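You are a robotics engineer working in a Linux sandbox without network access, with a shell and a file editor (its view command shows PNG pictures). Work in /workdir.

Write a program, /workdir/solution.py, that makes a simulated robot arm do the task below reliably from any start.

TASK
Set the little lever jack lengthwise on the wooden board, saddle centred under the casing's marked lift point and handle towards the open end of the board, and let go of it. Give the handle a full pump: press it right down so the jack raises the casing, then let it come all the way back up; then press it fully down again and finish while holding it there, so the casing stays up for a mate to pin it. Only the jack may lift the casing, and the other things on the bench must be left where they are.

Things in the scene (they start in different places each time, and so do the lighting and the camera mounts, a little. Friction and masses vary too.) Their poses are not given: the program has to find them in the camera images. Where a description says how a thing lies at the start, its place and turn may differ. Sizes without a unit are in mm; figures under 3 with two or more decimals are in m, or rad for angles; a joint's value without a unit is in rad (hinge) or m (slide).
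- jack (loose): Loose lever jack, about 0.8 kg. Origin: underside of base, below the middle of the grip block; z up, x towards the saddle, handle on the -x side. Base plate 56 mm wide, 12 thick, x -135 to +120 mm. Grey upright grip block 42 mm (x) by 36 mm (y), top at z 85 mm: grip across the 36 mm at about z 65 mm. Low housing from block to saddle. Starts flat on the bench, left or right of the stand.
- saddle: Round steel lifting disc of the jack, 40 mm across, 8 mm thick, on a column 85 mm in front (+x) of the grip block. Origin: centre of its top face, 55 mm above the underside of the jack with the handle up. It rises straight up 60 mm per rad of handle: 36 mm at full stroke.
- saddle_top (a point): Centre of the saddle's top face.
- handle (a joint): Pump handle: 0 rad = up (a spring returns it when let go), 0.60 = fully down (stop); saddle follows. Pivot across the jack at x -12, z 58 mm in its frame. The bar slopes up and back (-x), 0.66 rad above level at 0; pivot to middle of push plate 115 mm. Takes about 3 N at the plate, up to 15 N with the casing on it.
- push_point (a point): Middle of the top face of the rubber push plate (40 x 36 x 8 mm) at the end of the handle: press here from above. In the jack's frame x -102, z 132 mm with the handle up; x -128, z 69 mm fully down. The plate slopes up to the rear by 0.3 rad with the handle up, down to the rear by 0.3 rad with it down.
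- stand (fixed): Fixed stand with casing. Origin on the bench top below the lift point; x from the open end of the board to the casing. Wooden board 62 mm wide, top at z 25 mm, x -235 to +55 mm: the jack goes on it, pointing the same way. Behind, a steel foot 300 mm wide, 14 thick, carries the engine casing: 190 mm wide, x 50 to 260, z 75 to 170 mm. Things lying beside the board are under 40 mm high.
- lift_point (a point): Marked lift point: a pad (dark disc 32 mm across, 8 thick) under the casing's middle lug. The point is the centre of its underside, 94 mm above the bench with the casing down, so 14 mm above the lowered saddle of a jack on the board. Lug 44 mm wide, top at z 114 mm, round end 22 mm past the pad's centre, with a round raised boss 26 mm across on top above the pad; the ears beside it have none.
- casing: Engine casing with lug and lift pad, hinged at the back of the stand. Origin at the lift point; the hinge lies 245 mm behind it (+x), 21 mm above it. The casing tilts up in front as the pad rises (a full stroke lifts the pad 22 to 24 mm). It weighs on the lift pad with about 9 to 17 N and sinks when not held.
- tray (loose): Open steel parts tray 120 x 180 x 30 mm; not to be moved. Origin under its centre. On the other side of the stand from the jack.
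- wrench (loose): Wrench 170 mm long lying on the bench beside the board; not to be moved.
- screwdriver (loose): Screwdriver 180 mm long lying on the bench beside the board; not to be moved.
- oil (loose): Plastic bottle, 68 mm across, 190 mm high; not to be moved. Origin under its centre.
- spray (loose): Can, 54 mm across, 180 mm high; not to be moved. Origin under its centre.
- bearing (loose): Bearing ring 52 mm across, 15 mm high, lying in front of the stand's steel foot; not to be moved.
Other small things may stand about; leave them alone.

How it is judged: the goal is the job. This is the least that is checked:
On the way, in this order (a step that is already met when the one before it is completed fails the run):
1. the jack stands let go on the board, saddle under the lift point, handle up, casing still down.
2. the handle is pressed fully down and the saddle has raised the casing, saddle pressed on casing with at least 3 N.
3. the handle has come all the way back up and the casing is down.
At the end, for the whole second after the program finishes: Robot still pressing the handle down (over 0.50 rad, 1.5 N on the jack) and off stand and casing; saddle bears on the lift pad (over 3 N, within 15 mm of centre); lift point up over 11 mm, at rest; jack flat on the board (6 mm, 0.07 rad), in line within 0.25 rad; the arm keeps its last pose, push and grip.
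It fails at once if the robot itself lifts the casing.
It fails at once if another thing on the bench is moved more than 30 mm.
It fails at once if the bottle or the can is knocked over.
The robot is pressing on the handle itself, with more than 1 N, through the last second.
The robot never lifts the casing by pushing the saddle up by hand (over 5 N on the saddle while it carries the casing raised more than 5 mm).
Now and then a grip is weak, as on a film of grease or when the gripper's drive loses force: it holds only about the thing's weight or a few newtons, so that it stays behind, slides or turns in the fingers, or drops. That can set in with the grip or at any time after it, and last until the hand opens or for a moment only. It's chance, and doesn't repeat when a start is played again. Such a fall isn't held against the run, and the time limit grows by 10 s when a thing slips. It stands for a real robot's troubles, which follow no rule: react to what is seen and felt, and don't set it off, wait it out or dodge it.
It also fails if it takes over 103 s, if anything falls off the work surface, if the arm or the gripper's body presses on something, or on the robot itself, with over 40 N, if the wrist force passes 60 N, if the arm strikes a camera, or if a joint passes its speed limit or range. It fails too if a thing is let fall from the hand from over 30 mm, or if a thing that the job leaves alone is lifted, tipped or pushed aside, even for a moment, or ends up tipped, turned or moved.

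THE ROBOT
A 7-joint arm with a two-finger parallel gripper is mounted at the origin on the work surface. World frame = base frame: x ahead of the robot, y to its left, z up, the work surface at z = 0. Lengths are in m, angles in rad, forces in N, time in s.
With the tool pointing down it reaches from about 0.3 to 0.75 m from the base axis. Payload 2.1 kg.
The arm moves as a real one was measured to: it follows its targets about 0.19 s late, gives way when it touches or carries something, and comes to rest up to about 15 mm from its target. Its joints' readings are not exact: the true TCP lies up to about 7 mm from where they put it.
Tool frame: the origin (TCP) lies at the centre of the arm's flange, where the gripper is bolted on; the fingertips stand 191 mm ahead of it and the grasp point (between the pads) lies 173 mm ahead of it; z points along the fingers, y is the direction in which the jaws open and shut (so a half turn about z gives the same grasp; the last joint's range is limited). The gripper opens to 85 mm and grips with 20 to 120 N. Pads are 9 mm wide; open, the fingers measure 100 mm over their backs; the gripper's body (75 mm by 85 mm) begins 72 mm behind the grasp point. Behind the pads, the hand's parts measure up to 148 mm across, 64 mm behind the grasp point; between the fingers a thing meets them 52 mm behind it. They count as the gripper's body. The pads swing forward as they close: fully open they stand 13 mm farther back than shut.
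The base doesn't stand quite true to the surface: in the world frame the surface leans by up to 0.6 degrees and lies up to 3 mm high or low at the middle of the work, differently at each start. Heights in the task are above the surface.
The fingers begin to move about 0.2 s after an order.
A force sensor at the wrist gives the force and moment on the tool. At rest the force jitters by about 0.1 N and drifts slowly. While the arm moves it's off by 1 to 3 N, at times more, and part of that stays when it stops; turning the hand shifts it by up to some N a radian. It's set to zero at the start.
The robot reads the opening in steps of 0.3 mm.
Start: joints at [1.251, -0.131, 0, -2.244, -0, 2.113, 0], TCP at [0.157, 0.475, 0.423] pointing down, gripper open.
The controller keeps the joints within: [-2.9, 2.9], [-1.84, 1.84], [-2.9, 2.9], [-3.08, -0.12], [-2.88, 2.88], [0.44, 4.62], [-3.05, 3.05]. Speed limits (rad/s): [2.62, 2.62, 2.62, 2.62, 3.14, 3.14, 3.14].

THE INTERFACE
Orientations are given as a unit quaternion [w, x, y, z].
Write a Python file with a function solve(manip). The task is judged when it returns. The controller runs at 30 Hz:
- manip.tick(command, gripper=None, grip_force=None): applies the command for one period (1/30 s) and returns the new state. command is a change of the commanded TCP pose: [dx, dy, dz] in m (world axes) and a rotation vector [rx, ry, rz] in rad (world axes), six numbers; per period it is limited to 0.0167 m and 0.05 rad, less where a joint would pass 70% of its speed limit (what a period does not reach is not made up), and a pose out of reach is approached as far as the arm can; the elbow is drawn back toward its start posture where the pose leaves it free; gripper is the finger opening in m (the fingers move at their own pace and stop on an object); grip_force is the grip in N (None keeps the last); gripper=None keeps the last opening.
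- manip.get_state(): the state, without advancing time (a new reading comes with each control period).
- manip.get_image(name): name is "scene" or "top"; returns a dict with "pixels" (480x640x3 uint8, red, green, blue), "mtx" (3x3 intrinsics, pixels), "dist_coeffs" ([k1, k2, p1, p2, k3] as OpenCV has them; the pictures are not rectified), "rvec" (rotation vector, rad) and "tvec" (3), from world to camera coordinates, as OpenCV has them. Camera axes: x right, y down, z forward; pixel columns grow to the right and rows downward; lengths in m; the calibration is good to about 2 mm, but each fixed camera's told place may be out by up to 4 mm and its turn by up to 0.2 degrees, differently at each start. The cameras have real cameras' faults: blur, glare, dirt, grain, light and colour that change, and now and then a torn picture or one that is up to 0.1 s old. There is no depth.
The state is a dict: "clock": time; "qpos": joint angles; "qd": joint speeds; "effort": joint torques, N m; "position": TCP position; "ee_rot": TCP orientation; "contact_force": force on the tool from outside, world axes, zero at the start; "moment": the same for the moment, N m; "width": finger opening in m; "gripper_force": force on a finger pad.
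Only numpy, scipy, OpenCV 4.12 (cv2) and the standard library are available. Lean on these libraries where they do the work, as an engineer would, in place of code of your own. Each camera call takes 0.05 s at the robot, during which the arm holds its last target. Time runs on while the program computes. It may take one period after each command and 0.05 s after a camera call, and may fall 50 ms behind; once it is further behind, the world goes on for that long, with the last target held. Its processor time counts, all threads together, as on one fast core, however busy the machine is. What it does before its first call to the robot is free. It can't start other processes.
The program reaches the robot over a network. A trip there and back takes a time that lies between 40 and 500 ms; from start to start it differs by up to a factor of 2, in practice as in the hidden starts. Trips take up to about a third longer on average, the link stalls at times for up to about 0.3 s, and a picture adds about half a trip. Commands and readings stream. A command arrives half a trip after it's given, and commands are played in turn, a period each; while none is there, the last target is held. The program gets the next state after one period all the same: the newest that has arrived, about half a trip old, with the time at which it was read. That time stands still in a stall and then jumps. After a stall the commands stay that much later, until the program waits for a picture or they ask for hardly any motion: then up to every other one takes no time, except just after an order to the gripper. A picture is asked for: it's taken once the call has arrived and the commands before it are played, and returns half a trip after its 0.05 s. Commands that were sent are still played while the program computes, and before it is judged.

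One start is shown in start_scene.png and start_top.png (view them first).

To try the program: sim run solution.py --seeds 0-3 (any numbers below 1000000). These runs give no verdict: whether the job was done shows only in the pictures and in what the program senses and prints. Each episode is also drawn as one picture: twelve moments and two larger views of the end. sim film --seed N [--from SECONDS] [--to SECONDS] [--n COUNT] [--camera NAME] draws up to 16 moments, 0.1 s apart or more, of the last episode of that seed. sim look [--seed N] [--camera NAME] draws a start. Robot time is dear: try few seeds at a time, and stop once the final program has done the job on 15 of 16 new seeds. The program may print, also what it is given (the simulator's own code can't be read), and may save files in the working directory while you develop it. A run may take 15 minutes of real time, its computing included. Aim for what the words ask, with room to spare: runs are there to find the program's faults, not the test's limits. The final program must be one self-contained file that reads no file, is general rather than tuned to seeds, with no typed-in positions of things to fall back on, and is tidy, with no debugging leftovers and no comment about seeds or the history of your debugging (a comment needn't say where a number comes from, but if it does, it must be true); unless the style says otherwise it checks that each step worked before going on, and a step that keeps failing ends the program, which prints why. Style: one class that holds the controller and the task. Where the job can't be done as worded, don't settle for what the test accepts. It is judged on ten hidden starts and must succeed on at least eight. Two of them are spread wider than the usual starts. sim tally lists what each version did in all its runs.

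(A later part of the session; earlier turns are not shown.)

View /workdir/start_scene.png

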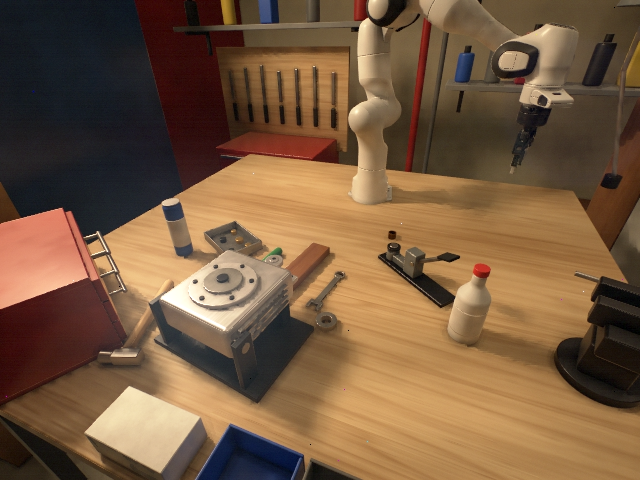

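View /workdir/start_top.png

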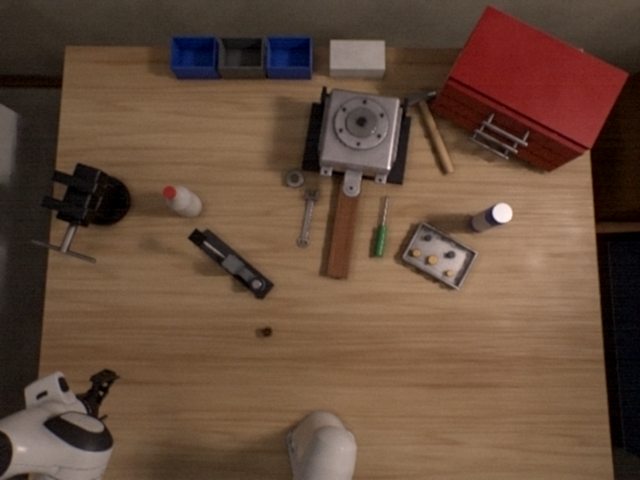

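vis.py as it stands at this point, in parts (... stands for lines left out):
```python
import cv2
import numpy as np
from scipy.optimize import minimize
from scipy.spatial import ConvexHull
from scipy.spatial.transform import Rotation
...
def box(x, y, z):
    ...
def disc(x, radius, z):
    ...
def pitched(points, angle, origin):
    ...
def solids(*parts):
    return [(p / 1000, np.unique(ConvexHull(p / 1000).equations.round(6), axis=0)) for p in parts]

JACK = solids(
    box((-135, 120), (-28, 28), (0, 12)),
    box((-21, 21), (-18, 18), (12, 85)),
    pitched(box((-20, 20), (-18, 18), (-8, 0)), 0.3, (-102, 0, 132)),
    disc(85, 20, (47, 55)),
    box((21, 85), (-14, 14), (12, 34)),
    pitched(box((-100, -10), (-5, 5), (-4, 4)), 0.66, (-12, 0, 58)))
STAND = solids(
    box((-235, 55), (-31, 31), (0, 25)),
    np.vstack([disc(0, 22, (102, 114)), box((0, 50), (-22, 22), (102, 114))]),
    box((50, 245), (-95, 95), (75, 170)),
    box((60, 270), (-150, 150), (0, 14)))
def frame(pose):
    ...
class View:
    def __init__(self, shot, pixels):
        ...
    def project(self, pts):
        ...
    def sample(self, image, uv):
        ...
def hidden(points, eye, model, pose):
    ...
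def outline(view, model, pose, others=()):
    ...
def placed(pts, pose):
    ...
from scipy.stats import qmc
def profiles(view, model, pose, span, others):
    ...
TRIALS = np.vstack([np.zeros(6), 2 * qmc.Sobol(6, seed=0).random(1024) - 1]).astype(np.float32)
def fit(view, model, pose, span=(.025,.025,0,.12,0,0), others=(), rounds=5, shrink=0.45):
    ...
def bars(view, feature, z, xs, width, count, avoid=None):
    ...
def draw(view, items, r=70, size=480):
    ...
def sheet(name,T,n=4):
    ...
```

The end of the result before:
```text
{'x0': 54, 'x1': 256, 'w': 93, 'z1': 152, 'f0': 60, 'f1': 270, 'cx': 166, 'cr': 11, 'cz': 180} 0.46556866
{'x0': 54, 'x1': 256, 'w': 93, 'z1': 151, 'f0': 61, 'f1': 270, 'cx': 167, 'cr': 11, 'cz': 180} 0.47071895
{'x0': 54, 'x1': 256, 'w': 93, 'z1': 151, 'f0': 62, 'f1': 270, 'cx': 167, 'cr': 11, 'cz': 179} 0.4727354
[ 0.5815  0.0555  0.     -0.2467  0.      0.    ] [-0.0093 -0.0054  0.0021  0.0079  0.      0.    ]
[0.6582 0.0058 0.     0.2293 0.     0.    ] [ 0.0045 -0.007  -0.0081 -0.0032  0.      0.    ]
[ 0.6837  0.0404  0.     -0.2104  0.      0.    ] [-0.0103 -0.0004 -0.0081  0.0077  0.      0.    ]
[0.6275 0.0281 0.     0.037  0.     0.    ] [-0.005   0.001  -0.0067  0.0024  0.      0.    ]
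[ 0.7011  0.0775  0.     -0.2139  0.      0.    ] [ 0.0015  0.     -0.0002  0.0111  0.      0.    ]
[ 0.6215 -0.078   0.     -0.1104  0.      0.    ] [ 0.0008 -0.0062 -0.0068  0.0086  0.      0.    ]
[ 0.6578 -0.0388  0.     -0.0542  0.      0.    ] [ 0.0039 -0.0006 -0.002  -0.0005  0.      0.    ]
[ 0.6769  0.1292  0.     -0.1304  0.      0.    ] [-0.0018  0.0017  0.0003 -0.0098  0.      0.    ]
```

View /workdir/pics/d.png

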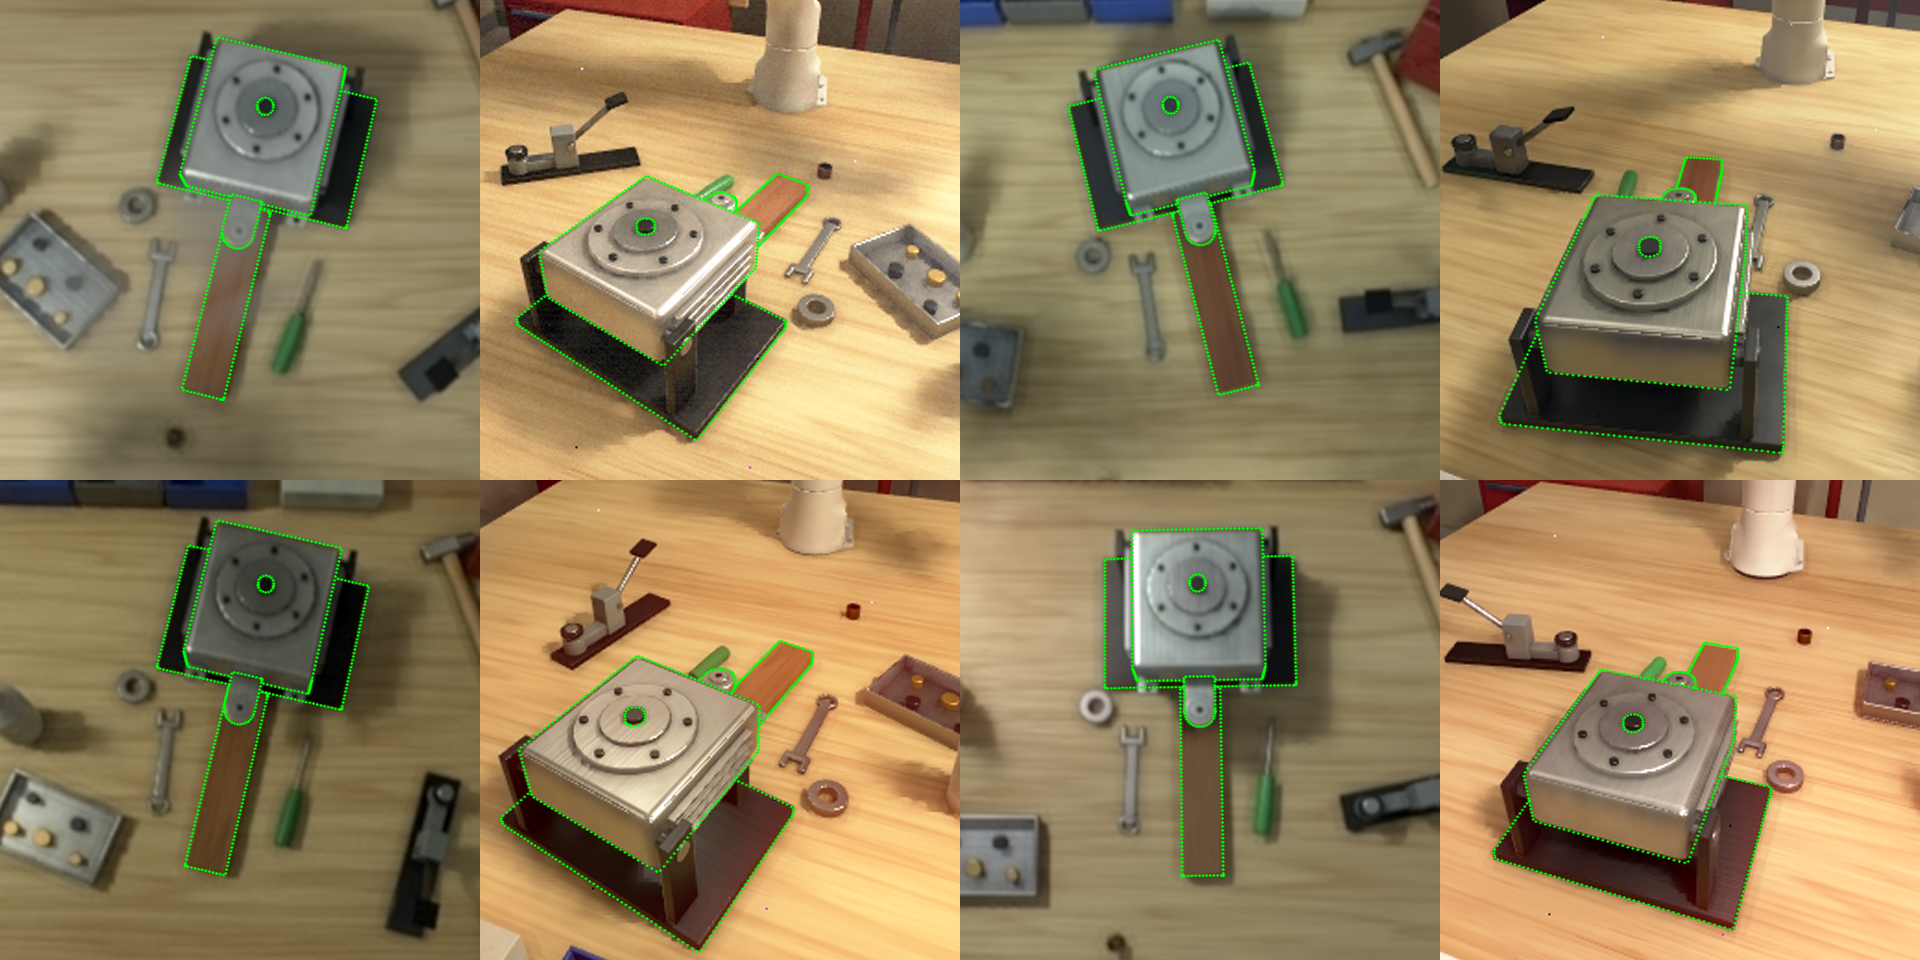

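```bash
cd /workdir; sed -i 's/box((50, 245), (-95, 95), (75, 170))/box((53, 256), (-93, 93), (75, 152)), disc(166, 11, (171, 179))/' vis.py
cat > exp_body.py <<'E'
import pickle,time
np.set_printoptions(precision=4,suppress=True,linewidth=150)
def down(yaw): return Rotation.from_euler('ZX',[yaw,np.pi])
class X:
    def __init__(s,m):
        s.m=m; s.st=m.get_state(); s.log=[]; s.shots=[]
        s.cmd=np.array(s.st['position']); s.crot=s.rot(); s.yaw=1.251
        s.p=s.tip(); s.off=np.zeros(6); s.tag=''
    def rot(s): return Rotation.from_quat(s.st['ee_rot'],scalar_first=True)
    def tip(s): return s.st['position']+s.rot().apply([0,0,.173])
    def err(s): return np.r_[s.p-s.tip(),(down(s.yaw)*s.rot().inv()).as_rotvec()]
    def tick(s,g=None,f=None):
        r=Rotation.from_rotvec(s.off[3:])*down(s.yaw); p=s.p+s.off[:3]-r.apply([0,0,.173])
        s.st=s.m.tick(np.r_[p-s.cmd,(r*s.crot.inv()).as_rotvec()],g,f); s.cmd,s.crot=p,r
        s.log.append(dict(s.st,ref=s.p.copy(),yaw=s.yaw,off=s.off.copy(),tip=s.tip(),err=s.err(),tag=s.tag))
    def wait(s,t,k=0,**a):
        for _ in range(int(t*30)):
            s.off+=k/30*s.err(); s.tick(**a)
    def move(s,p,yaw=None,v=.2,stop=None):
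        yaw=s.yaw if yaw is None else yaw
        p0,y0=s.p.copy(),s.yaw
        n=int(30*max(np.linalg.norm(p-p0)/v,abs(yaw-y0)/.85,.4))
        for i in range(1,n+1):
            a=(1-np.cos(np.pi*i/n))/2 if stop is None else i/n
            s.p=p0+a*(p-p0); s.yaw=y0+a*(yaw-y0); s.tick()
            if stop and stop(): return
    def settle(s,tag):
        s.tag=tag;s.wait(.6); e=s.err(); s.wait(1.5,1.5); print(tag,s.st['clock'],e,s.err(),'F',s.st['contact_force'],s.st['width'],'q',s.st['qpos'])
    def look(s,tag):
        V={}
        for c in('top','scene'):
            d=s.m.get_image(c); V[c]=View(d,d['pixels']); s.shots.append((tag,c,d,s.tip(),s.yaw))
        s.tick(); return V
    def run(s):
        v=s.look('start')['top']
        c=bars(v,v.log[...,0]-v.log[...,1],0.025,(-.235,-.02),.062,2)
        S=max([fit(v,STAND,p,(.04,.04,0,.12,0,0),rounds=6) for p,_ in c],key=lambda a:a[1])[0]
        c=bars(v,-v.log[...,0],0.012,(-.135,.12),.056,5,S)
        J=max([fit(v,JACK,p,(.04,.04,0,.2,0,0),rounds=6) for p,_ in c],key=lambda a:a[1])[0]
        s.wait(.3);print(S,J,s.st['clock']); s.S=S
        az=np.arctan2(J[1],J[0]); yaw=az+(J[3]-az+np.pi)%(2*np.pi)-np.pi
        s.move(np.r_[J[:2],.22],yaw,.25); s.settle('above')
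        s.move(np.r_[J[:2],.068],v=.12); s.settle('at'); s.look('at')
        s.tag='close';s.wait(1.5,g=0.0,f=80)
        s.move(np.r_[J[:2],.125],v=.08); s.settle('lift'); s.look('lift')
        at=lambda x,z: placed(np.array([x,0,z]),S)
        s.move(at(-.2,.125)); s.move(at(-.2,.125),S[3]); s.move(at(-.16,.11)); s.settle('stage'); s.look('stage')
        f0=s.st['contact_force'][2]; s.tag='touch'
        s.move(at(-.16,.07),v=.015,stop=lambda:s.st['contact_force'][2]-f0>4); z=s.tip()[2]; print('touch',z,s.p)
        s.move(at(-.16,z+.006)); s.settle('hover'); s.move(at(-.085,z+.006),v=.06); s.settle('in'); s.look('in')
        f0=s.st['contact_force'][2]; s.tag='touch'
        s.move(at(-.085,.07),v=.015,stop=lambda:s.st['contact_force'][2]-f0>7); s.tag='open'; s.wait(1.2,g=.085)
        s.move(at(-.085,.22),v=.12); s.move(at(-.2,.25)+[0,.22,0]); s.wait(.5,g=0); s.look('away')
        s.move(at(-.187,.2)); s.settle('over'); s.look('over'); s.tag='press'
        def pp(a): 
            d=Rotation.from_rotvec([0,-a,0]).apply([-.09,0,.074]); return at(-.085-.012+d[0],z-.068+.058+d[2]+.018)
        s.move(pp(0),v=.05)
        f0=s.st['contact_force'][2]
        for a in np.arange(0,1.1,.005):
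            s.p=pp(a) if a<.6 else pp(.6)-[0,0,(a-.6)*.115]; s.tick()
            if s.st['contact_force'][2]-f0>24: break
        s.wait(1);s.look('down')
def solve(m):
    x=X(m)
    try: x.run()
    finally: pickle.dump((x.log,x.shots,x.S),open('/workdir/data/e_%d.pkl'%(x.S[0]*100),'wb'))
E
cat vis.py exp_body.py > exp.py; time sim run exp.py --seeds 2-3; ls data pics
```

```text
seed 2: ran (47.99 s, 0.73 s of it while the program computed)
  peaks (forces smoothed over 0.04 s; joint_speed as a share of its limit): {'wrist_N': 30.6, 'joint_speed': 0.29}
  printed:
    [ 0.6834  0.0405  0.     -0.2101  0.      0.    ] [ 0.4934 -0.2498  0.     -0.273   0.      0.    ] 1.3917
    above 6.6667 [-0.0002  0.0007  0.0016  0.0179  0.0015  0.0005] [-0.0005  0.0004  0.0002  0.002   0.0011  0.002 ] F [-0.611  -0.4154 -0.1491] 0.08534599999999999 q [-0.1984  0.0573 -0.2736 -2.1035  0.0171  2.1605 -0.206 ]
    at 10.025 [ 0.0026 -0.0027 -0.0016 -0.02   -0.0262 -0.0011] [-0.0013 -0.0002  0.0013 -0.0077  0.0031 -0.0078] F [-0.5135  0.0812  0.2574] 0.08534599999999999 q [-0.3848  0.3082 -0.0839 -2.2071  0.0573  2.5127 -0.246 ]
    lift 14.8333 [-0.0006 -0.0002  0.0162  0.0004  0.0118 -0.0128] [ 0.0004 -0.0003 -0.0002 -0.0002  0.0009  0.0001] F [-0.4206 -0.1144 -7.8753] 0.033915999999999995 q [-0.4369  0.1903 -0.0322 -2.1947  0.0098  2.3855 -0.2025]
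    stage 19.8083 [ 0.012   0.0036 -0.0076  0.0038 -0.0333  0.0282] [-0.001   0.0005  0.0018  0.0023  0.0043 -0.0053] F [-0.3477 -0.1289 -7.7811] 0.033915999999999995 q [ 0.0408  0.1712  0.098  -2.2775 -0.0307  2.4516  0.3657]
    touch 0.09475489839627307 [0.5269 0.0739 0.0875]
    hover 24.375 [-0.0052  0.0013  0.005   0.0088  0.0096 -0.0091] [-0.0059 -0.0004  0.0008  0.0009  0.0131  0.0006] F [-0.3113 -0.4048 -7.78  ] 0.033915999999999995 q [ 0.1041  0.1946  0.0351 -2.2722 -0.0155  2.4794  0.3612]
    in 27.7 [ 0.0038 -0.0012 -0.0048  0.0015  0.0139  0.0011] [-0.0006  0.0003  0.0003  0.0009  0.0002 -0.    ] F [-0.4691 -0.3442 -7.6391] 0.033915999999999995 q [ 0.0939  0.3629  0.0027 -2.0099 -0.0027  2.3729  0.3084]
    over 37.5917 [-0.0098  0.0016 -0.013   0.0013 -0.0198  0.0034] [ 0.0013 -0.0003  0.0009 -0.0026  0.     -0.0034] F [-0.3113 -0.3561  0.2812] 0.0 q [ 0.2117 -0.0544 -0.0539 -2.2956 -0.0004  2.2416  0.3648]
seed 3: ran (50.43 s, 0.73 s of it while the program computed)
  peaks (forces smoothed over 0.04 s; joint_speed as a share of its limit): {'wrist_N': 31.33, 'joint_speed': 0.42}
  printed:
    [0.6279 0.0281 0.     0.037  0.     0.    ] [ 0.52   -0.3117  0.      1.8028  0.      0.    ] 1.4833
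    above 7.0417 [-0.0035 -0.      0.0042  0.0118  0.013   0.0074] [-0.001   0.0002 -0.0013 -0.0026  0.0011 -0.003 ] F [-0.2432 -0.2355 -0.2336] 0.08534599999999999 q [-0.1928  0.2244 -0.3718 -1.8914  0.0969  2.0984 -2.4109]
    at 10.4083 [ 0.0086 -0.0027 -0.0064 -0.0055 -0.0316 -0.0012] [-0.001  -0.0001  0.     -0.0018  0.0041  0.0015] F [-0.3107 -0.109  -0.5552] 0.08534599999999999 q [-0.4464  0.4302 -0.0965 -2.0062  0.0676  2.4361 -2.3868]
    lift 15.3 [-0.0036  0.0016  0.0191  0.0075  0.0142 -0.0005] [ 0.0003 -0.0003 -0.0026 -0.0011 -0.0002 -0.0002] F [-0.1578 -0.2087 -7.1647] 0.033637999999999994 q [-0.5072  0.3253 -0.0347 -1.987   0.0162  2.3112 -2.3541]
    stage 22.1167 [ 0.0125  0.0017 -0.0106 -0.0053 -0.036   0.0027] [-0.0001  0.0001  0.0013  0.0008 -0.0004  0.    ] F [ 0.14   -0.4183 -7.2448] 0.033637999999999994 q [-0.0782  0.0105  0.1254 -2.4932 -0.0036  2.5032  0.0131]
    touch 0.09377016815296083 [0.468  0.0221 0.083 ]
    hover 26.9417 [-0.0073 -0.0002  0.0057  0.0015  0.0164 -0.0006] [-0.0019  0.0007 -0.0005  0.0042  0.0005 -0.0002] F [ 0.3447 -0.222  -7.3319] 0.033637999999999994 q [ 0.0099  0.0339  0.0369 -2.4917 -0.0094  2.5258  0.0172]
    in 30.275 [ 0.0058  0.0004 -0.0052  0.001   0.0083  0.0014] [-0.0009  0.0002  0.0007  0.0016 -0.0003  0.0015] F [ 0.0362 -0.429  -7.0229] 0.033637999999999994 q [ 0.0258  0.2187  0.0201 -2.2355 -0.0094  2.4537  0.0172]
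    over 40.175 [-0.0084 -0.0028 -0.0109 -0.0026 -0.0255  0.0199] [ 0.0013  0.0003  0.0003  0.0004  0.0017 -0.0017] F [-0.1368 -0.5371 -0.0446] 0.0 q [ 0.119  -0.2478 -0.0706 -2.5058 -0.023   2.2601  0.0265]
seed 2 drawn, picture: /workdir/pics/film_10_2.png
seed 3 drawn, picture: /workdir/pics/film_10_3.png
2 run
data:
e_62.pkl
e_68.pkl
s0.pkl
s1.pkl
s2.pkl
s3.pkl
s4.pkl
s5.pkl
s6.pkl
s7.pkl

pics:
a.png
b.png
c.png
d.png
film_10_2.png
film_10_3.png
m_scene0.png
m_scene1.png
m_top0.png
m_top1.png
zj.png
zjs.png
zs.png

real	2m31.960s
user	0m0.055s
sys	0m0.028s
```

View /workdir/pics/film_10_2.png

```bash
cd /workdir; python3 -c "import matplotlib" ; cat > t4.py <<'E'
from vis import *
import pickle
np.set_printoptions(precision=4,suppress=True,linewidth=170)
T=[]
for f in ('68','62'):
    log,shots,S=pickle.load(open('data/e_%s.pkl'%f,'rb'))
    for cam in('top','scene'):
      for tag,c,d,tip,yaw in shots:
        if c==cam and tag in('lift','stage','in','away','down'):
            v=View(d,d['pixels']); p=np.r_[tip-[0,0,.068],yaw,0,0]
            if tag in('away','down'): p=np.r_[placed(np.array([-.085,0,.025]),S),S[3],0,0]
            T.append(draw(v,[([],p)][:0] or [(JACK[:1],p)],90,380))
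    if f=='68':
        rot,pos=frame(S)
        L=[l for l in log if l['tag'] in('touch','press','open')]
        for l in L[::5]: print(l['tag'],round(l['clock'],2),(l['ref']-pos)@rot*1000//1,(l['tip']-pos)@rot*1000//.1/10,(l['contact_force']@rot).round(1),l['moment'].round(2),l['err'][3:].round(3),round(l['width'],4))
        for l in [l for l in log if l['tag']=='close'][::4][:28]: print(round(l['clock'],2),l['tip'],l['contact_force'].round(1),l['moment'].round(2),l['width'],l['gripper_force'])
sheet('a',T,5)
E
python3 t4.py
```

View /workdir/pics/a.png

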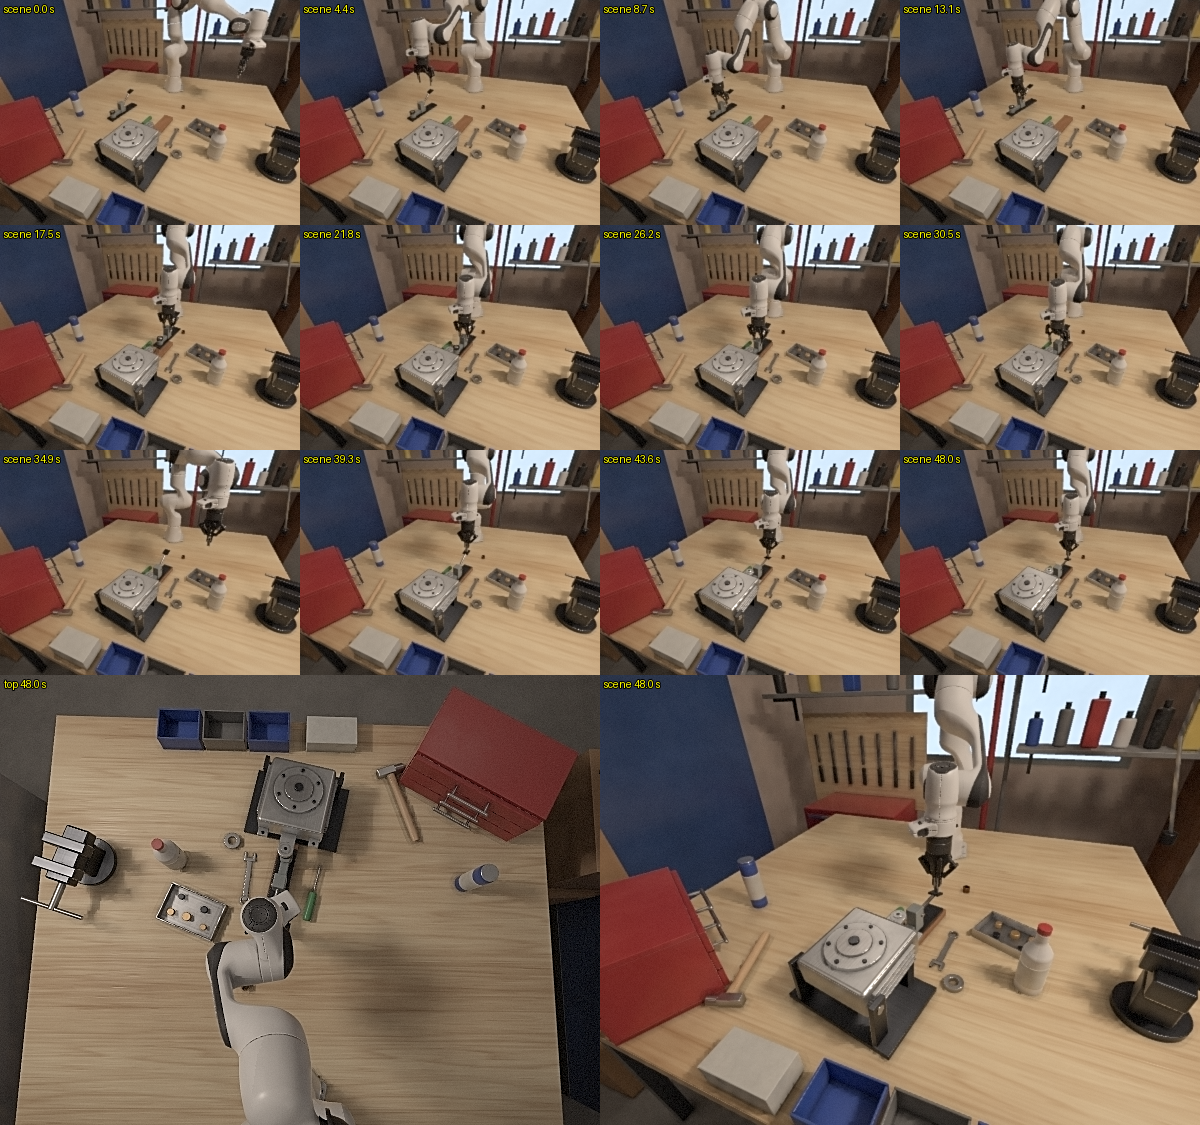

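```text
touch 20.4 [-160.    0.  109.] [-158.    -0.3  108.2] [-0.4 -0.2 -7.8] [ 0.1  -0.04 -0.01] [ 0.004  0.006 -0.007] 0.0339
touch 20.57 [-160.    0.  107.] [-158.    -0.3  108.2] [-0.4 -0.2 -8. ] [ 0.11 -0.04 -0.01] [ 0.004  0.006 -0.007] 0.0339
touch 20.74 [-160.    0.  104.] [-158.    -0.5  107.5] [-0.3 -0.1 -7.5] [ 0.1  -0.03 -0.  ] [ 0.005  0.005 -0.007] 0.0339
touch 20.9 [-160.    0.  102.] [-157.8   -0.4  105.5] [-0.6 -0.8 -7.6] [ 0.1  -0.04 -0.01] [ 0.005  0.005 -0.007] 0.0339
touch 21.07 [-160.    0.   99.] [-157.6   -0.4  102.6] [-0.2  0.3 -7.6] [ 0.11 -0.05 -0.  ] [ 0.005  0.005 -0.007] 0.0339
touch 21.24 [-160.    0.   97.] [-157.4   -0.3  100. ] [-0.8  0.2 -7.8] [ 0.1  -0.05 -0.  ] [ 0.005  0.005 -0.007] 0.0339
touch 21.41 [-160.    0.   94.] [-157.1   -0.3   97.7] [-0.2 -0.3 -7.9] [ 0.1  -0.04 -0.  ] [ 0.006  0.005 -0.007] 0.0339
touch 21.57 [-160.    0.   92.] [-156.9   -0.2   95.3] [-0.6 -0.6 -7.8] [ 0.11 -0.05 -0.01] [ 0.006  0.005 -0.007] 0.0339
touch 21.73 [-160.    0.   89.] [-156.5   -0.2   94.7] [-0.5 -0.5 -4.7] [0.15 0.22 0.02] [ 0.006  0.005 -0.008] 0.0339
touch 21.91 [-160.    0.   87.] [-156.5   -0.2   94.7] [-0.9 -0.6 -3.6] [0.24 0.4  0.01] [ 0.007  0.006 -0.008] 0.0339
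touch 22.07 [-160.    0.   94.] [-156.3   -0.1   94.7] [-1.  -0.7 -2.5] [0.26 0.52 0.02] [ 0.007  0.006 -0.009] 0.0339
touch 22.24 [-160.    0.  100.] [-156.2    0.    94.7] [-0.9 -0.6 -3.7] [0.26 0.47 0.02] [ 0.007  0.007 -0.009] 0.0339
touch 28.26 [-86.  -1.  98.] [-84.5  -0.1 100.5] [-0.4 -0.3 -7.6] [ 0.09 -0.06 -0.01] [ 0.001 -0.     0.   ] 0.0339
touch 28.36 [-86.  -1.  96.] [-84.5  -0.1 100.4] [-0.4 -0.3 -7.5] [ 0.09 -0.07 -0.01] [ 0.001 -0.     0.   ] 0.0339
touch 28.59 [-86.  -1.  93.] [-85.1  -0.4  98.7] [-0.2 -0.4 -8. ] [ 0.08 -0.07 -0.01] [ 0.001 -0.003 -0.   ] 0.0339
touch 28.75 [-86.  -1.  91.] [-85.8  -0.6  96.9] [-0.1 -0.1 -7.7] [ 0.08 -0.09 -0.  ] [ 0.001 -0.006 -0.   ] 0.0339
touch 28.93 [-86.  -1.  88.] [-86.1  -0.7  95.7] [-0.8 -0.2 -5.9] [ 0.06 -0.14 -0.02] [ 0.001 -0.008 -0.   ] 0.0339
touch 29.09 [-86.  -1.  86.] [-86.   -0.7  95.5] [-0.8 -0.4 -5.4] [ 0.1  -0.19  0.  ] [ 0.001 -0.008 -0.   ] 0.0339
touch 29.26 [-86.  -1.  83.] [-86.   -0.7  95.3] [-1.  -0.4 -4.3] [ 0.11 -0.21 -0.  ] [ 0.001 -0.008 -0.   ] 0.0339
touch 29.43 [-86.  -1.  81.] [-86.1  -0.7  95.1] [-1.1 -0.5 -3.4] [ 0.08 -0.24 -0.01] [ 0.001 -0.009 -0.   ] 0.0339
touch 29.59 [-86.  -1.  78.] [-86.1  -0.7  94.9] [-1.5 -0.7 -2. ] [ 0.08 -0.22 -0.01] [ 0.001 -0.009 -0.   ] 0.0339
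touch 29.76 [-86.  -1.  76.] [-86.2  -0.7  94.9] [-2.  -0.8 -0.7] [ 0.1  -0.1  -0.01] [ 0.001 -0.009 -0.   ] 0.0339
open 29.92 [-86.  -1.  75.] [-86.2  -0.8  94.8] [-2.4 -1.   0.5] [ 0.1  -0.01 -0.01] [ 0.001 -0.009 -0.   ] 0.0339
open 30.09 [-86.  -1.  75.] [-86.2  -0.8  94.8] [-2.5 -1.   1.4] [ 0.12  0.01 -0.01] [ 0.001 -0.009 -0.   ] 0.0339
open 30.25 [-86.  -1.  75.] [-86.1  -0.8  93.7] [-0.6 -0.2  0.2] [ 0.06 -0.06 -0.  ] [ 0.001 -0.01  -0.   ] 0.0459
open 30.43 [-86.  -1.  75.] [-85.6  -0.6  92.3] [-0.4 -0.3  0.3] [ 0.06 -0.07 -0.  ] [ 0.001 -0.011 -0.   ] 0.0723
open 30.58 [-86.  -1.  75.] [-85.1  -0.5  92.2] [-0.1 -0.3 -0. ] [ 0.06 -0.07 -0.  ] [ 0.001 -0.011 -0.   ] 0.0851
open 30.63 [-86.  -1.  75.] [-85.   -0.5  92.3] [-0.6 -0.4  0.1] [ 0.06 -0.06 -0.  ] [ 0.001 -0.011 -0.   ] 0.0851
open 30.92 [-86.  -1.  75.] [-84.9  -0.5  92.4] [-0.4 -0.4  0. ] [ 0.06 -0.07 -0.  ] [ 0.001 -0.011 -0.   ] 0.0851
open 31.08 [-86.  -1.  78.] [-84.9  -0.5  92.4] [-0.4 -0.3  0.1] [ 0.06 -0.07 -0.02] [ 0.001 -0.011 -0.   ] 0.0851
open 31.25 [-86.  -1.  92.] [-84.9  -0.5  92.4] [-0.3 -0.5  0. ] [ 0.06 -0.06 -0.  ] [ 0.001 -0.011 -0.   ] 0.0851
open 31.43 [-86.  -1. 117.] [-82.5   0.2  94.5] [-0.4 -1.   0.3] [ 0.05 -0.03 -0.  ] [ 0.001 -0.006 -0.   ] 0.0851
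open 31.58 [-86.  -1. 147.] [-76.6   2.  103.3] [ 0.  -1.3 -1.4] [ 0.06 -0.06 -0.  ] [-0.001  0.007 -0.   ] 0.0851
open 31.76 [-86.  -1. 178.] [-73.9   2.6 127.8] [ 0.5 -1.4 -1.2] [ 0.06 -0.06 -0.01] [-0.001  0.008  0.   ] 0.0851
open 31.92 [-86.  -1. 203.] [-73.1   2.8 159.8] [ 0.  -0.   0.2] [ 0.06 -0.05 -0.01] [-0.    0.01  0.  ] 0.0851
open 32.08 [-86.  -1. 217.] [-73.4   2.6 191.6] [ 0.2 -0.5 -0.1] [ 0.06 -0.04 -0.01] [-0.001  0.012  0.   ] 0.0851
open 32.26 [-86.   1. 220.] [-74.2   2.4 219.2] [ 0.4 -0.9  1. ] [ 0.07 -0.03  0.  ] [-0.001  0.015  0.   ] 0.0851
open 32.42 [-97.  15. 222.] [-74.4   2.3 231.1] [-0.3 -0.2  1. ] [ 0.06 -0.03 -0.01] [-0.001  0.017  0.001] 0.0851
open 32.59 [-119.   44.  226.] [-75.5   4.2 232.6] [-0.3 -1.6  0.1] [-0.02 -0.04 -0.01] [-0.002  0.016 -0.003] 0.0851
open 32.75 [-147.   82.  231.] [-81.   17.4 233.2] [ 0.1 -1.6  0.2] [-0.03 -0.07 -0.  ] [-0.005  0.014 -0.015] 0.0851
open 32.92 [-179.  124.  237.] [-97.8  47.5 236. ] [-0.  -2.5 -0.2] [-0.04 -0.08 -0.  ] [-0.01   0.012 -0.02 ] 0.0851
open 33.08 [-208.  163.  242.] [-125.    88.1  241.3] [-1.8 -0.8 -1. ] [ 0.02 -0.07 -0.  ] [-0.015  0.011 -0.023] 0.0851
open 33.26 [-231.  194.  247.] [-161.3  136.1  248.9] [0.3 0.  0.1] [ 0.08 -0.03  0.  ] [-0.019  0.01  -0.025] 0.0851
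open 33.42 [-244.  212.  249.] [-194.   176.1  255.4] [-1.3  0.5  0.3] [ 0.09 -0.01 -0.01] [-0.022  0.01  -0.026] 0.0851
open 33.58 [-246.  215.  250.] [-218.4  204.4  259.3] [-1.2  0.5 -0.1] [ 0.11  0.   -0.  ] [-0.024  0.01  -0.025] 0.0851
open 33.76 [-246.  215.  250.] [-233.8  220.8  260.5] [-1.3 -0.2 -0.3] [ 0.11  0.02 -0.  ] [-0.025  0.01  -0.024] 0.0851
open 33.92 [-246.  215.  250.] [-236.3  223.4  260.5] [-0.7 -0.3 -0.6] [ 0.06 -0.04 -0.  ] [-0.025  0.009 -0.022] 0.079
open 34.47 [-246.  214.  249.] [-234.   221.   260.3] [-0.2 -0.2 -0.2] [ 0.03 -0.04 -0.01] [-0.023  0.01  -0.017] 0.0003
open 34.7 [-242.  199.  246.] [-234.1  221.   260.3] [-0.3 -0.3 -0.3] [ 0.04 -0.04 -0.  ] [-0.023  0.01  -0.017] 0.0
open 34.87 [-232.  164.  238.] [-233.4  220.3  260.2] [-0.6 -0.3  0.3] [ 0.08 -0.01 -0.  ] [-0.023  0.01  -0.015] 0.0
open 35.02 [-220.  117.  227.] [-228.9  210.8  258.3] [-1.3  0.9 -0.4] [ 0.16 -0.05  0.  ] [-0.018  0.007 -0.003] 0.0
open 35.19 [-206.   68.  215.] [-220.5  179.2  251.1] [-0.6  0.9 -0.1] [ 0.14 -0.04 -0.01] [-0.003 -0.007  0.001] 0.0
open 35.37 [-195.   28.  206.] [-205.1  128.2  240.8] [-1.9  1.4  0.8] [ 0.1  -0.08 -0.01] [ 0.005 -0.015  0.003] 0.0
open 35.52 [-189.    4.  200.] [-191.1   77.7  230.1] [-2.2  0.3  0.6] [ 0.01 -0.11 -0.  ] [ 0.006 -0.018  0.007] 0.0
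press 38.39 [-187.   -1.  198.] [-188.7   -0.4  199.4] [-0.3 -0.3  0.2] [ 0.05 -0.05 -0.  ] [-0.003  0.001 -0.003] 0.0
press 38.56 [-187.    0.  186.] [-188.7   -0.4  199.4] [-0.3 -0.2  0.2] [ 0.05 -0.05  0.  ] [-0.003  0.001 -0.003] 0.0
press 38.73 [-187.    0.  177.] [-188.7   -0.4  197.2] [-0.7 -0.3  0.2] [ 0.06 -0.07 -0.01] [-0.003  0.006 -0.003] 0.0
press 38.9 [-189.   -1.  175.] [-190.9   -1.3  188.7] [-0.8 -0.4 -0. ] [ 0.05 -0.03 -0.01] [-0.004  0.01  -0.003] 0.0
press 39.07 [-190.    0.  173.] [-192.8   -1.9  180.9] [-1.9 -0.5  2.8] [ 0.27  0.44 -0.01] [-0.003  0.008 -0.003] -0.0
press 39.23 [-192.   -1.  170.] [-193.4   -1.8  180.2] [-1.3 -0.6  2.9] [ 0.07  0.3  -0.01] [-0.003  0.007 -0.004] -0.0
press 39.4 [-194.   -1.  168.] [-194.3   -1.8  178.9] [-1.4 -0.7  3.2] [-0.    0.36  0.  ] [-0.002  0.006 -0.005] -0.0
press 39.57 [-195.    0.  165.] [-196.2   -1.7  176.3] [-1.8 -1.   2.6] [-0.01  0.39 -0.  ] [-0.002  0.005 -0.006] -0.0
press 39.73 [-197.    0.  163.] [-198.    -1.7  173.6] [-1.7 -0.9  3.3] [ 0.01  0.4  -0.01] [-0.002  0.005 -0.008] -0.0
press 39.9 [-198.   -1.  160.] [-199.7   -1.7  171. ] [-1.9 -0.8  2.8] [ 0.03  0.39 -0.  ] [-0.002  0.005 -0.009] -0.0
press 40.07 [-200.    0.  158.] [-201.2   -1.7  168.6] [-1.9 -0.9  3.2] [ 0.04  0.38 -0.01] [-0.002  0.005 -0.01 ] -0.0
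press 40.23 [-201.    0.  155.] [-202.6   -1.6  166.2] [-1.4 -0.7  3. ] [ 0.06  0.34 -0.  ] [-0.002  0.006 -0.011] -0.0
press 40.38 [-203.    0.  153.] [-203.8   -1.6  164.1] [-1.2 -0.4  2.5] [ 0.07  0.31 -0.  ] [-0.002  0.006 -0.012] -0.0
press 40.57 [-204.   -1.  150.] [-205.2   -1.6  161.6] [-1.4 -0.5  2.5] [ 0.08  0.23 -0.  ] [-0.002  0.008 -0.013] -0.0
press 40.73 [-205.    0.  147.] [-205.9   -1.6  160.1] [-2.4 -1.2  6.6] [-0.08  0.58 -0.01] [-0.002  0.009 -0.014] -0.0
press 40.89 [-206.   -1.  145.] [-205.9   -1.6  160. ] [-2.5 -1.1  7.5] [-0.07  0.68 -0.01] [-0.002  0.009 -0.014] -0.0
press 41.07 [-207.   -1.  142.] [-206.    -1.5  159.9] [-3.  -1.8  9.7] [-0.18  0.87  0.  ] [-0.002  0.01  -0.014] -0.0
press 41.23 [-208.    0.  139.] [-206.1   -1.6  159.8] [-3.1 -2.1 11.8] [-0.25  0.91 -0.  ] [-0.003  0.013 -0.014] 0.0
press 41.4 [-209.   -1.  136.] [-206.3   -1.6  159.4] [-3.4 -1.9 12.2] [-0.26  0.92 -0.01] [-0.003  0.016 -0.014] 0.0
press 41.57 [-210.   -1.  134.] [-207.1   -1.6  157.9] [-2.9 -2.6 12.3] [-0.24  0.9  -0.  ] [-0.004  0.018 -0.015] 0.0
press 41.73 [-210.    0.  131.] [-208.1   -1.6  155.8] [-3.3 -1.7 12.2] [-0.23  0.85 -0.01] [-0.004  0.02  -0.015] 0.0
press 41.89 [-211.   -1.  128.] [-209.1   -1.6  153.9] [-3.1 -1.8 12.1] [-0.2   0.78 -0.01] [-0.004  0.022 -0.016] 0.0
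press 42.06 [-212.   -1.  125.] [-210.    -1.6  151.9] [-3.  -1.5 12. ] [-0.18  0.72 -0.01] [-0.005  0.024 -0.017] 0.0
press 42.23 [-212.   -1.  122.] [-210.8   -1.6  150.1] [-2.2 -1.5 11.9] [-0.16  0.65 -0.02] [-0.005  0.027 -0.017] 0.0
press 42.4 [-213.   -1.  119.] [-211.6   -1.6  148.2] [-2.2 -1.7 11.9] [-0.14  0.61 -0.02] [-0.005  0.029 -0.018] 0.0
press 42.57 [-213.   -1.  117.] [-212.4   -1.6  145.9] [-2.5 -1.7 12.1] [-0.12  0.67 -0.01] [-0.006  0.03  -0.018] 0.0
press 42.73 [-213.   -1.  114.] [-213.4   -1.6  143.1] [-3.4 -1.5 11.7] [-0.1   0.75 -0.02] [-0.006  0.029 -0.019] 0.0
press 42.9 [-214.   -1.  111.] [-214.4   -1.5  139.8] [-2.8 -1.6 12.1] [-0.08  0.82 -0.01] [-0.006  0.027 -0.019] 0.0
press 43.07 [-214.   -1.  108.] [-215.3   -1.5  136.7] [-3.7 -1.5 12.3] [-0.05  0.88 -0.01] [-0.006  0.026 -0.019] -0.0
press 43.23 [-214.   -1.  105.] [-216.    -1.5  133.7] [-3.6 -1.  12. ] [-0.02  0.95 -0.01] [-0.006  0.025 -0.019] -0.0
press 43.39 [-214.   -1.  102.] [-216.7   -1.4  130.5] [-3.7 -1.3 11.9] [ 0.01  1.02 -0.01] [-0.006  0.023 -0.019] -0.0
press 43.57 [-214.   -1.   99.] [-217.4   -1.4  127.1] [-4.4 -1.5 12.2] [ 0.04  1.09 -0.  ] [-0.006  0.022 -0.019] -0.0
press 43.73 [-214.   -1.   96.] [-217.9   -1.3  124.1] [-4.5 -0.9 12.2] [ 0.05  1.14 -0.  ] [-0.006  0.02  -0.019] -0.0
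press 43.8 [-214.   -1.   94.] [-218.1   -1.3  122.6] [-4.  -0.5 11.8] [ 0.07  1.16 -0.  ] [-0.006  0.02  -0.019] -0.0
press 44.07 [-214.   -1.   91.] [-218.8   -1.3  117.7] [-4.4 -1.1 11.5] [ 0.11  1.16 -0.01] [-0.006  0.018 -0.019] -0.0
press 44.23 [-214.   -1.   88.] [-218.9   -1.2  116.1] [-4.7 -1.2 11.3] [ 0.09  1.21 -0.01] [-0.006  0.017 -0.019] -0.0
press 44.39 [-214.   -1.   85.] [-219.1   -1.2  114.2] [-5.9 -1.3 15. ] [ 0.05  1.54 -0.  ] [-0.006  0.017 -0.019] -0.0
press 44.57 [-214.   -1.   82.] [-219.1   -1.2  114. ] [-6.3 -1.8 15.9] [-0.01  1.7  -0.01] [-0.006  0.017 -0.019] -0.0
press 44.73 [-214.   -1.   79.] [-219.1   -1.2  113.8] [-7.1 -1.9 18.1] [-0.05  1.93 -0.  ] [-0.007  0.018 -0.019] -0.0
press 44.9 [-214.   -1.   76.] [-219.1   -1.2  113.6] [-8.1 -2.5 20.3] [-0.09  2.16 -0.  ] [-0.007  0.019 -0.019] -0.0
press 45.07 [-214.   -1.   73.] [-219.1   -1.1  113.3] [-8.8 -2.7 22.4] [-0.14  2.41 -0.01] [-0.007  0.02  -0.019] -0.0
press 45.23 [-214.   -1.   72.] [-219.1   -1.1  113.1] [-9.7 -3.2 24.6] [-0.18  2.62 -0.01] [-0.007  0.021 -0.019] -0.0
press 45.4 [-214.   -1.   72.] [-219.1   -1.1  112.9] [-10.4  -3.4  26.7] [-0.25  2.88 -0.01] [-0.007  0.022 -0.019] -0.0
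press 45.49 [-214.   -1.   72.] [-219.2   -1.1  112.8] [-10.8  -3.7  27.7] [-0.27  3.   -0.01] [-0.008  0.022 -0.019] -0.0
press 45.73 [-214.   -1.   72.] [-219.2   -1.1  112.7] [-10.9  -3.8  28.4] [-0.29  3.08 -0.  ] [-0.008  0.023 -0.019] -0.0
press 45.9 [-214.   -1.   72.] [-219.2   -1.1  112.7] [-10.9  -3.9  28.6] [-0.29  3.08 -0.01] [-0.008  0.023 -0.019] -0.0
press 46.06 [-214.   -1.   72.] [-219.2   -1.1  112.7] [-11.   -3.8  28.5] [-0.28  3.07 -0.01] [-0.008  0.023 -0.018] -0.0
10.57 [ 0.494  -0.2504  0.0663] [-0.3 -0.3 -0.1] [ 0.05 -0.05 -0.  ] 0.08534599999999999 0.0
10.7 [ 0.494  -0.2503  0.0663] [-0.2 -0.2 -0.1] [ 0.05 -0.05 -0.01] 0.08534599999999999 0.0
10.84 [ 0.494  -0.2503  0.0663] [-0.3 -0.4 -0.2] [ 0.05 -0.06  0.  ] 0.08478999999999999 0.0
10.97 [ 0.494  -0.2503  0.0662] [-0.4 -0.2 -0.2] [ 0.05 -0.06 -0.01] 0.066998 0.0
11.1 [ 0.494  -0.2503  0.0662] [-0.4 -0.3 -0.2] [ 0.05 -0.05 -0.01] 0.046981999999999996 0.0
11.24 [ 0.494  -0.2508  0.0669] [-1.8  0.   8.5] [ 0.31  0.36 -0.  ] 0.033915999999999995 84.16909983653113
11.36 [ 0.494  -0.2508  0.0669] [-0.6 -0.5  1.4] [0.07 0.04 0.  ] 0.033915999999999995 82.94288068415256
11.51 [ 0.494  -0.2508  0.0668] [-0.6 -0.4  2. ] [0.07 0.08 0.  ] 0.033915999999999995 82.9932788007983
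11.64 [ 0.494  -0.2508  0.0668] [-0.5 -0.3  1.9] [0.05 0.05 0.  ] 0.033915999999999995 82.99064606414817
11.78 [ 0.494  -0.2508  0.0668] [-0.5 -0.4  1.9] [ 0.03  0.04 -0.  ] 0.033915999999999995 82.97788207024325
11.91 [ 0.494  -0.2508  0.0669] [-0.4 -0.4  1.8] [0.04 0.03 0.  ] 0.033915999999999995 82.97723151474088
12.04 [ 0.494  -0.2508  0.0669] [-0.5 -0.6  1.8] [0.03 0.03 0.01] 0.033915999999999995 82.98002093530357
12.17 [ 0.494  -0.2508  0.0669] [-0.4 -0.3  1.8] [0.03 0.03 0.01] 0.033915999999999995 82.98439283435158
12.31 [ 0.494  -0.2508  0.0669] [ 0.1 -0.8  0.1] [-0.04 -0.12  0.01] 0.033915999999999995 82.87261235256267
12.44 [ 0.4941 -0.2508  0.067 ] [ 0.2 -0.8 -5.4] [-0.01 -0.13 -0.  ] 0.033915999999999995 82.4309463133088
12.57 [ 0.4945 -0.2508  0.0681] [ 0.1 -0.3 -9.1] [ 0.04 -0.06 -0.01] 0.033915999999999995 81.96154967517003
12.71 [ 0.4946 -0.2502  0.0757] [-0.2 -0.7 -8. ] [ 0.06 -0.05 -0.  ] 0.033915999999999995 81.96197986576038
Traceback (most recent call last):
  File "<string>", line 1, in <module>
    import matplotlib
ModuleNotFoundError: No module named 'matplotlib'
```

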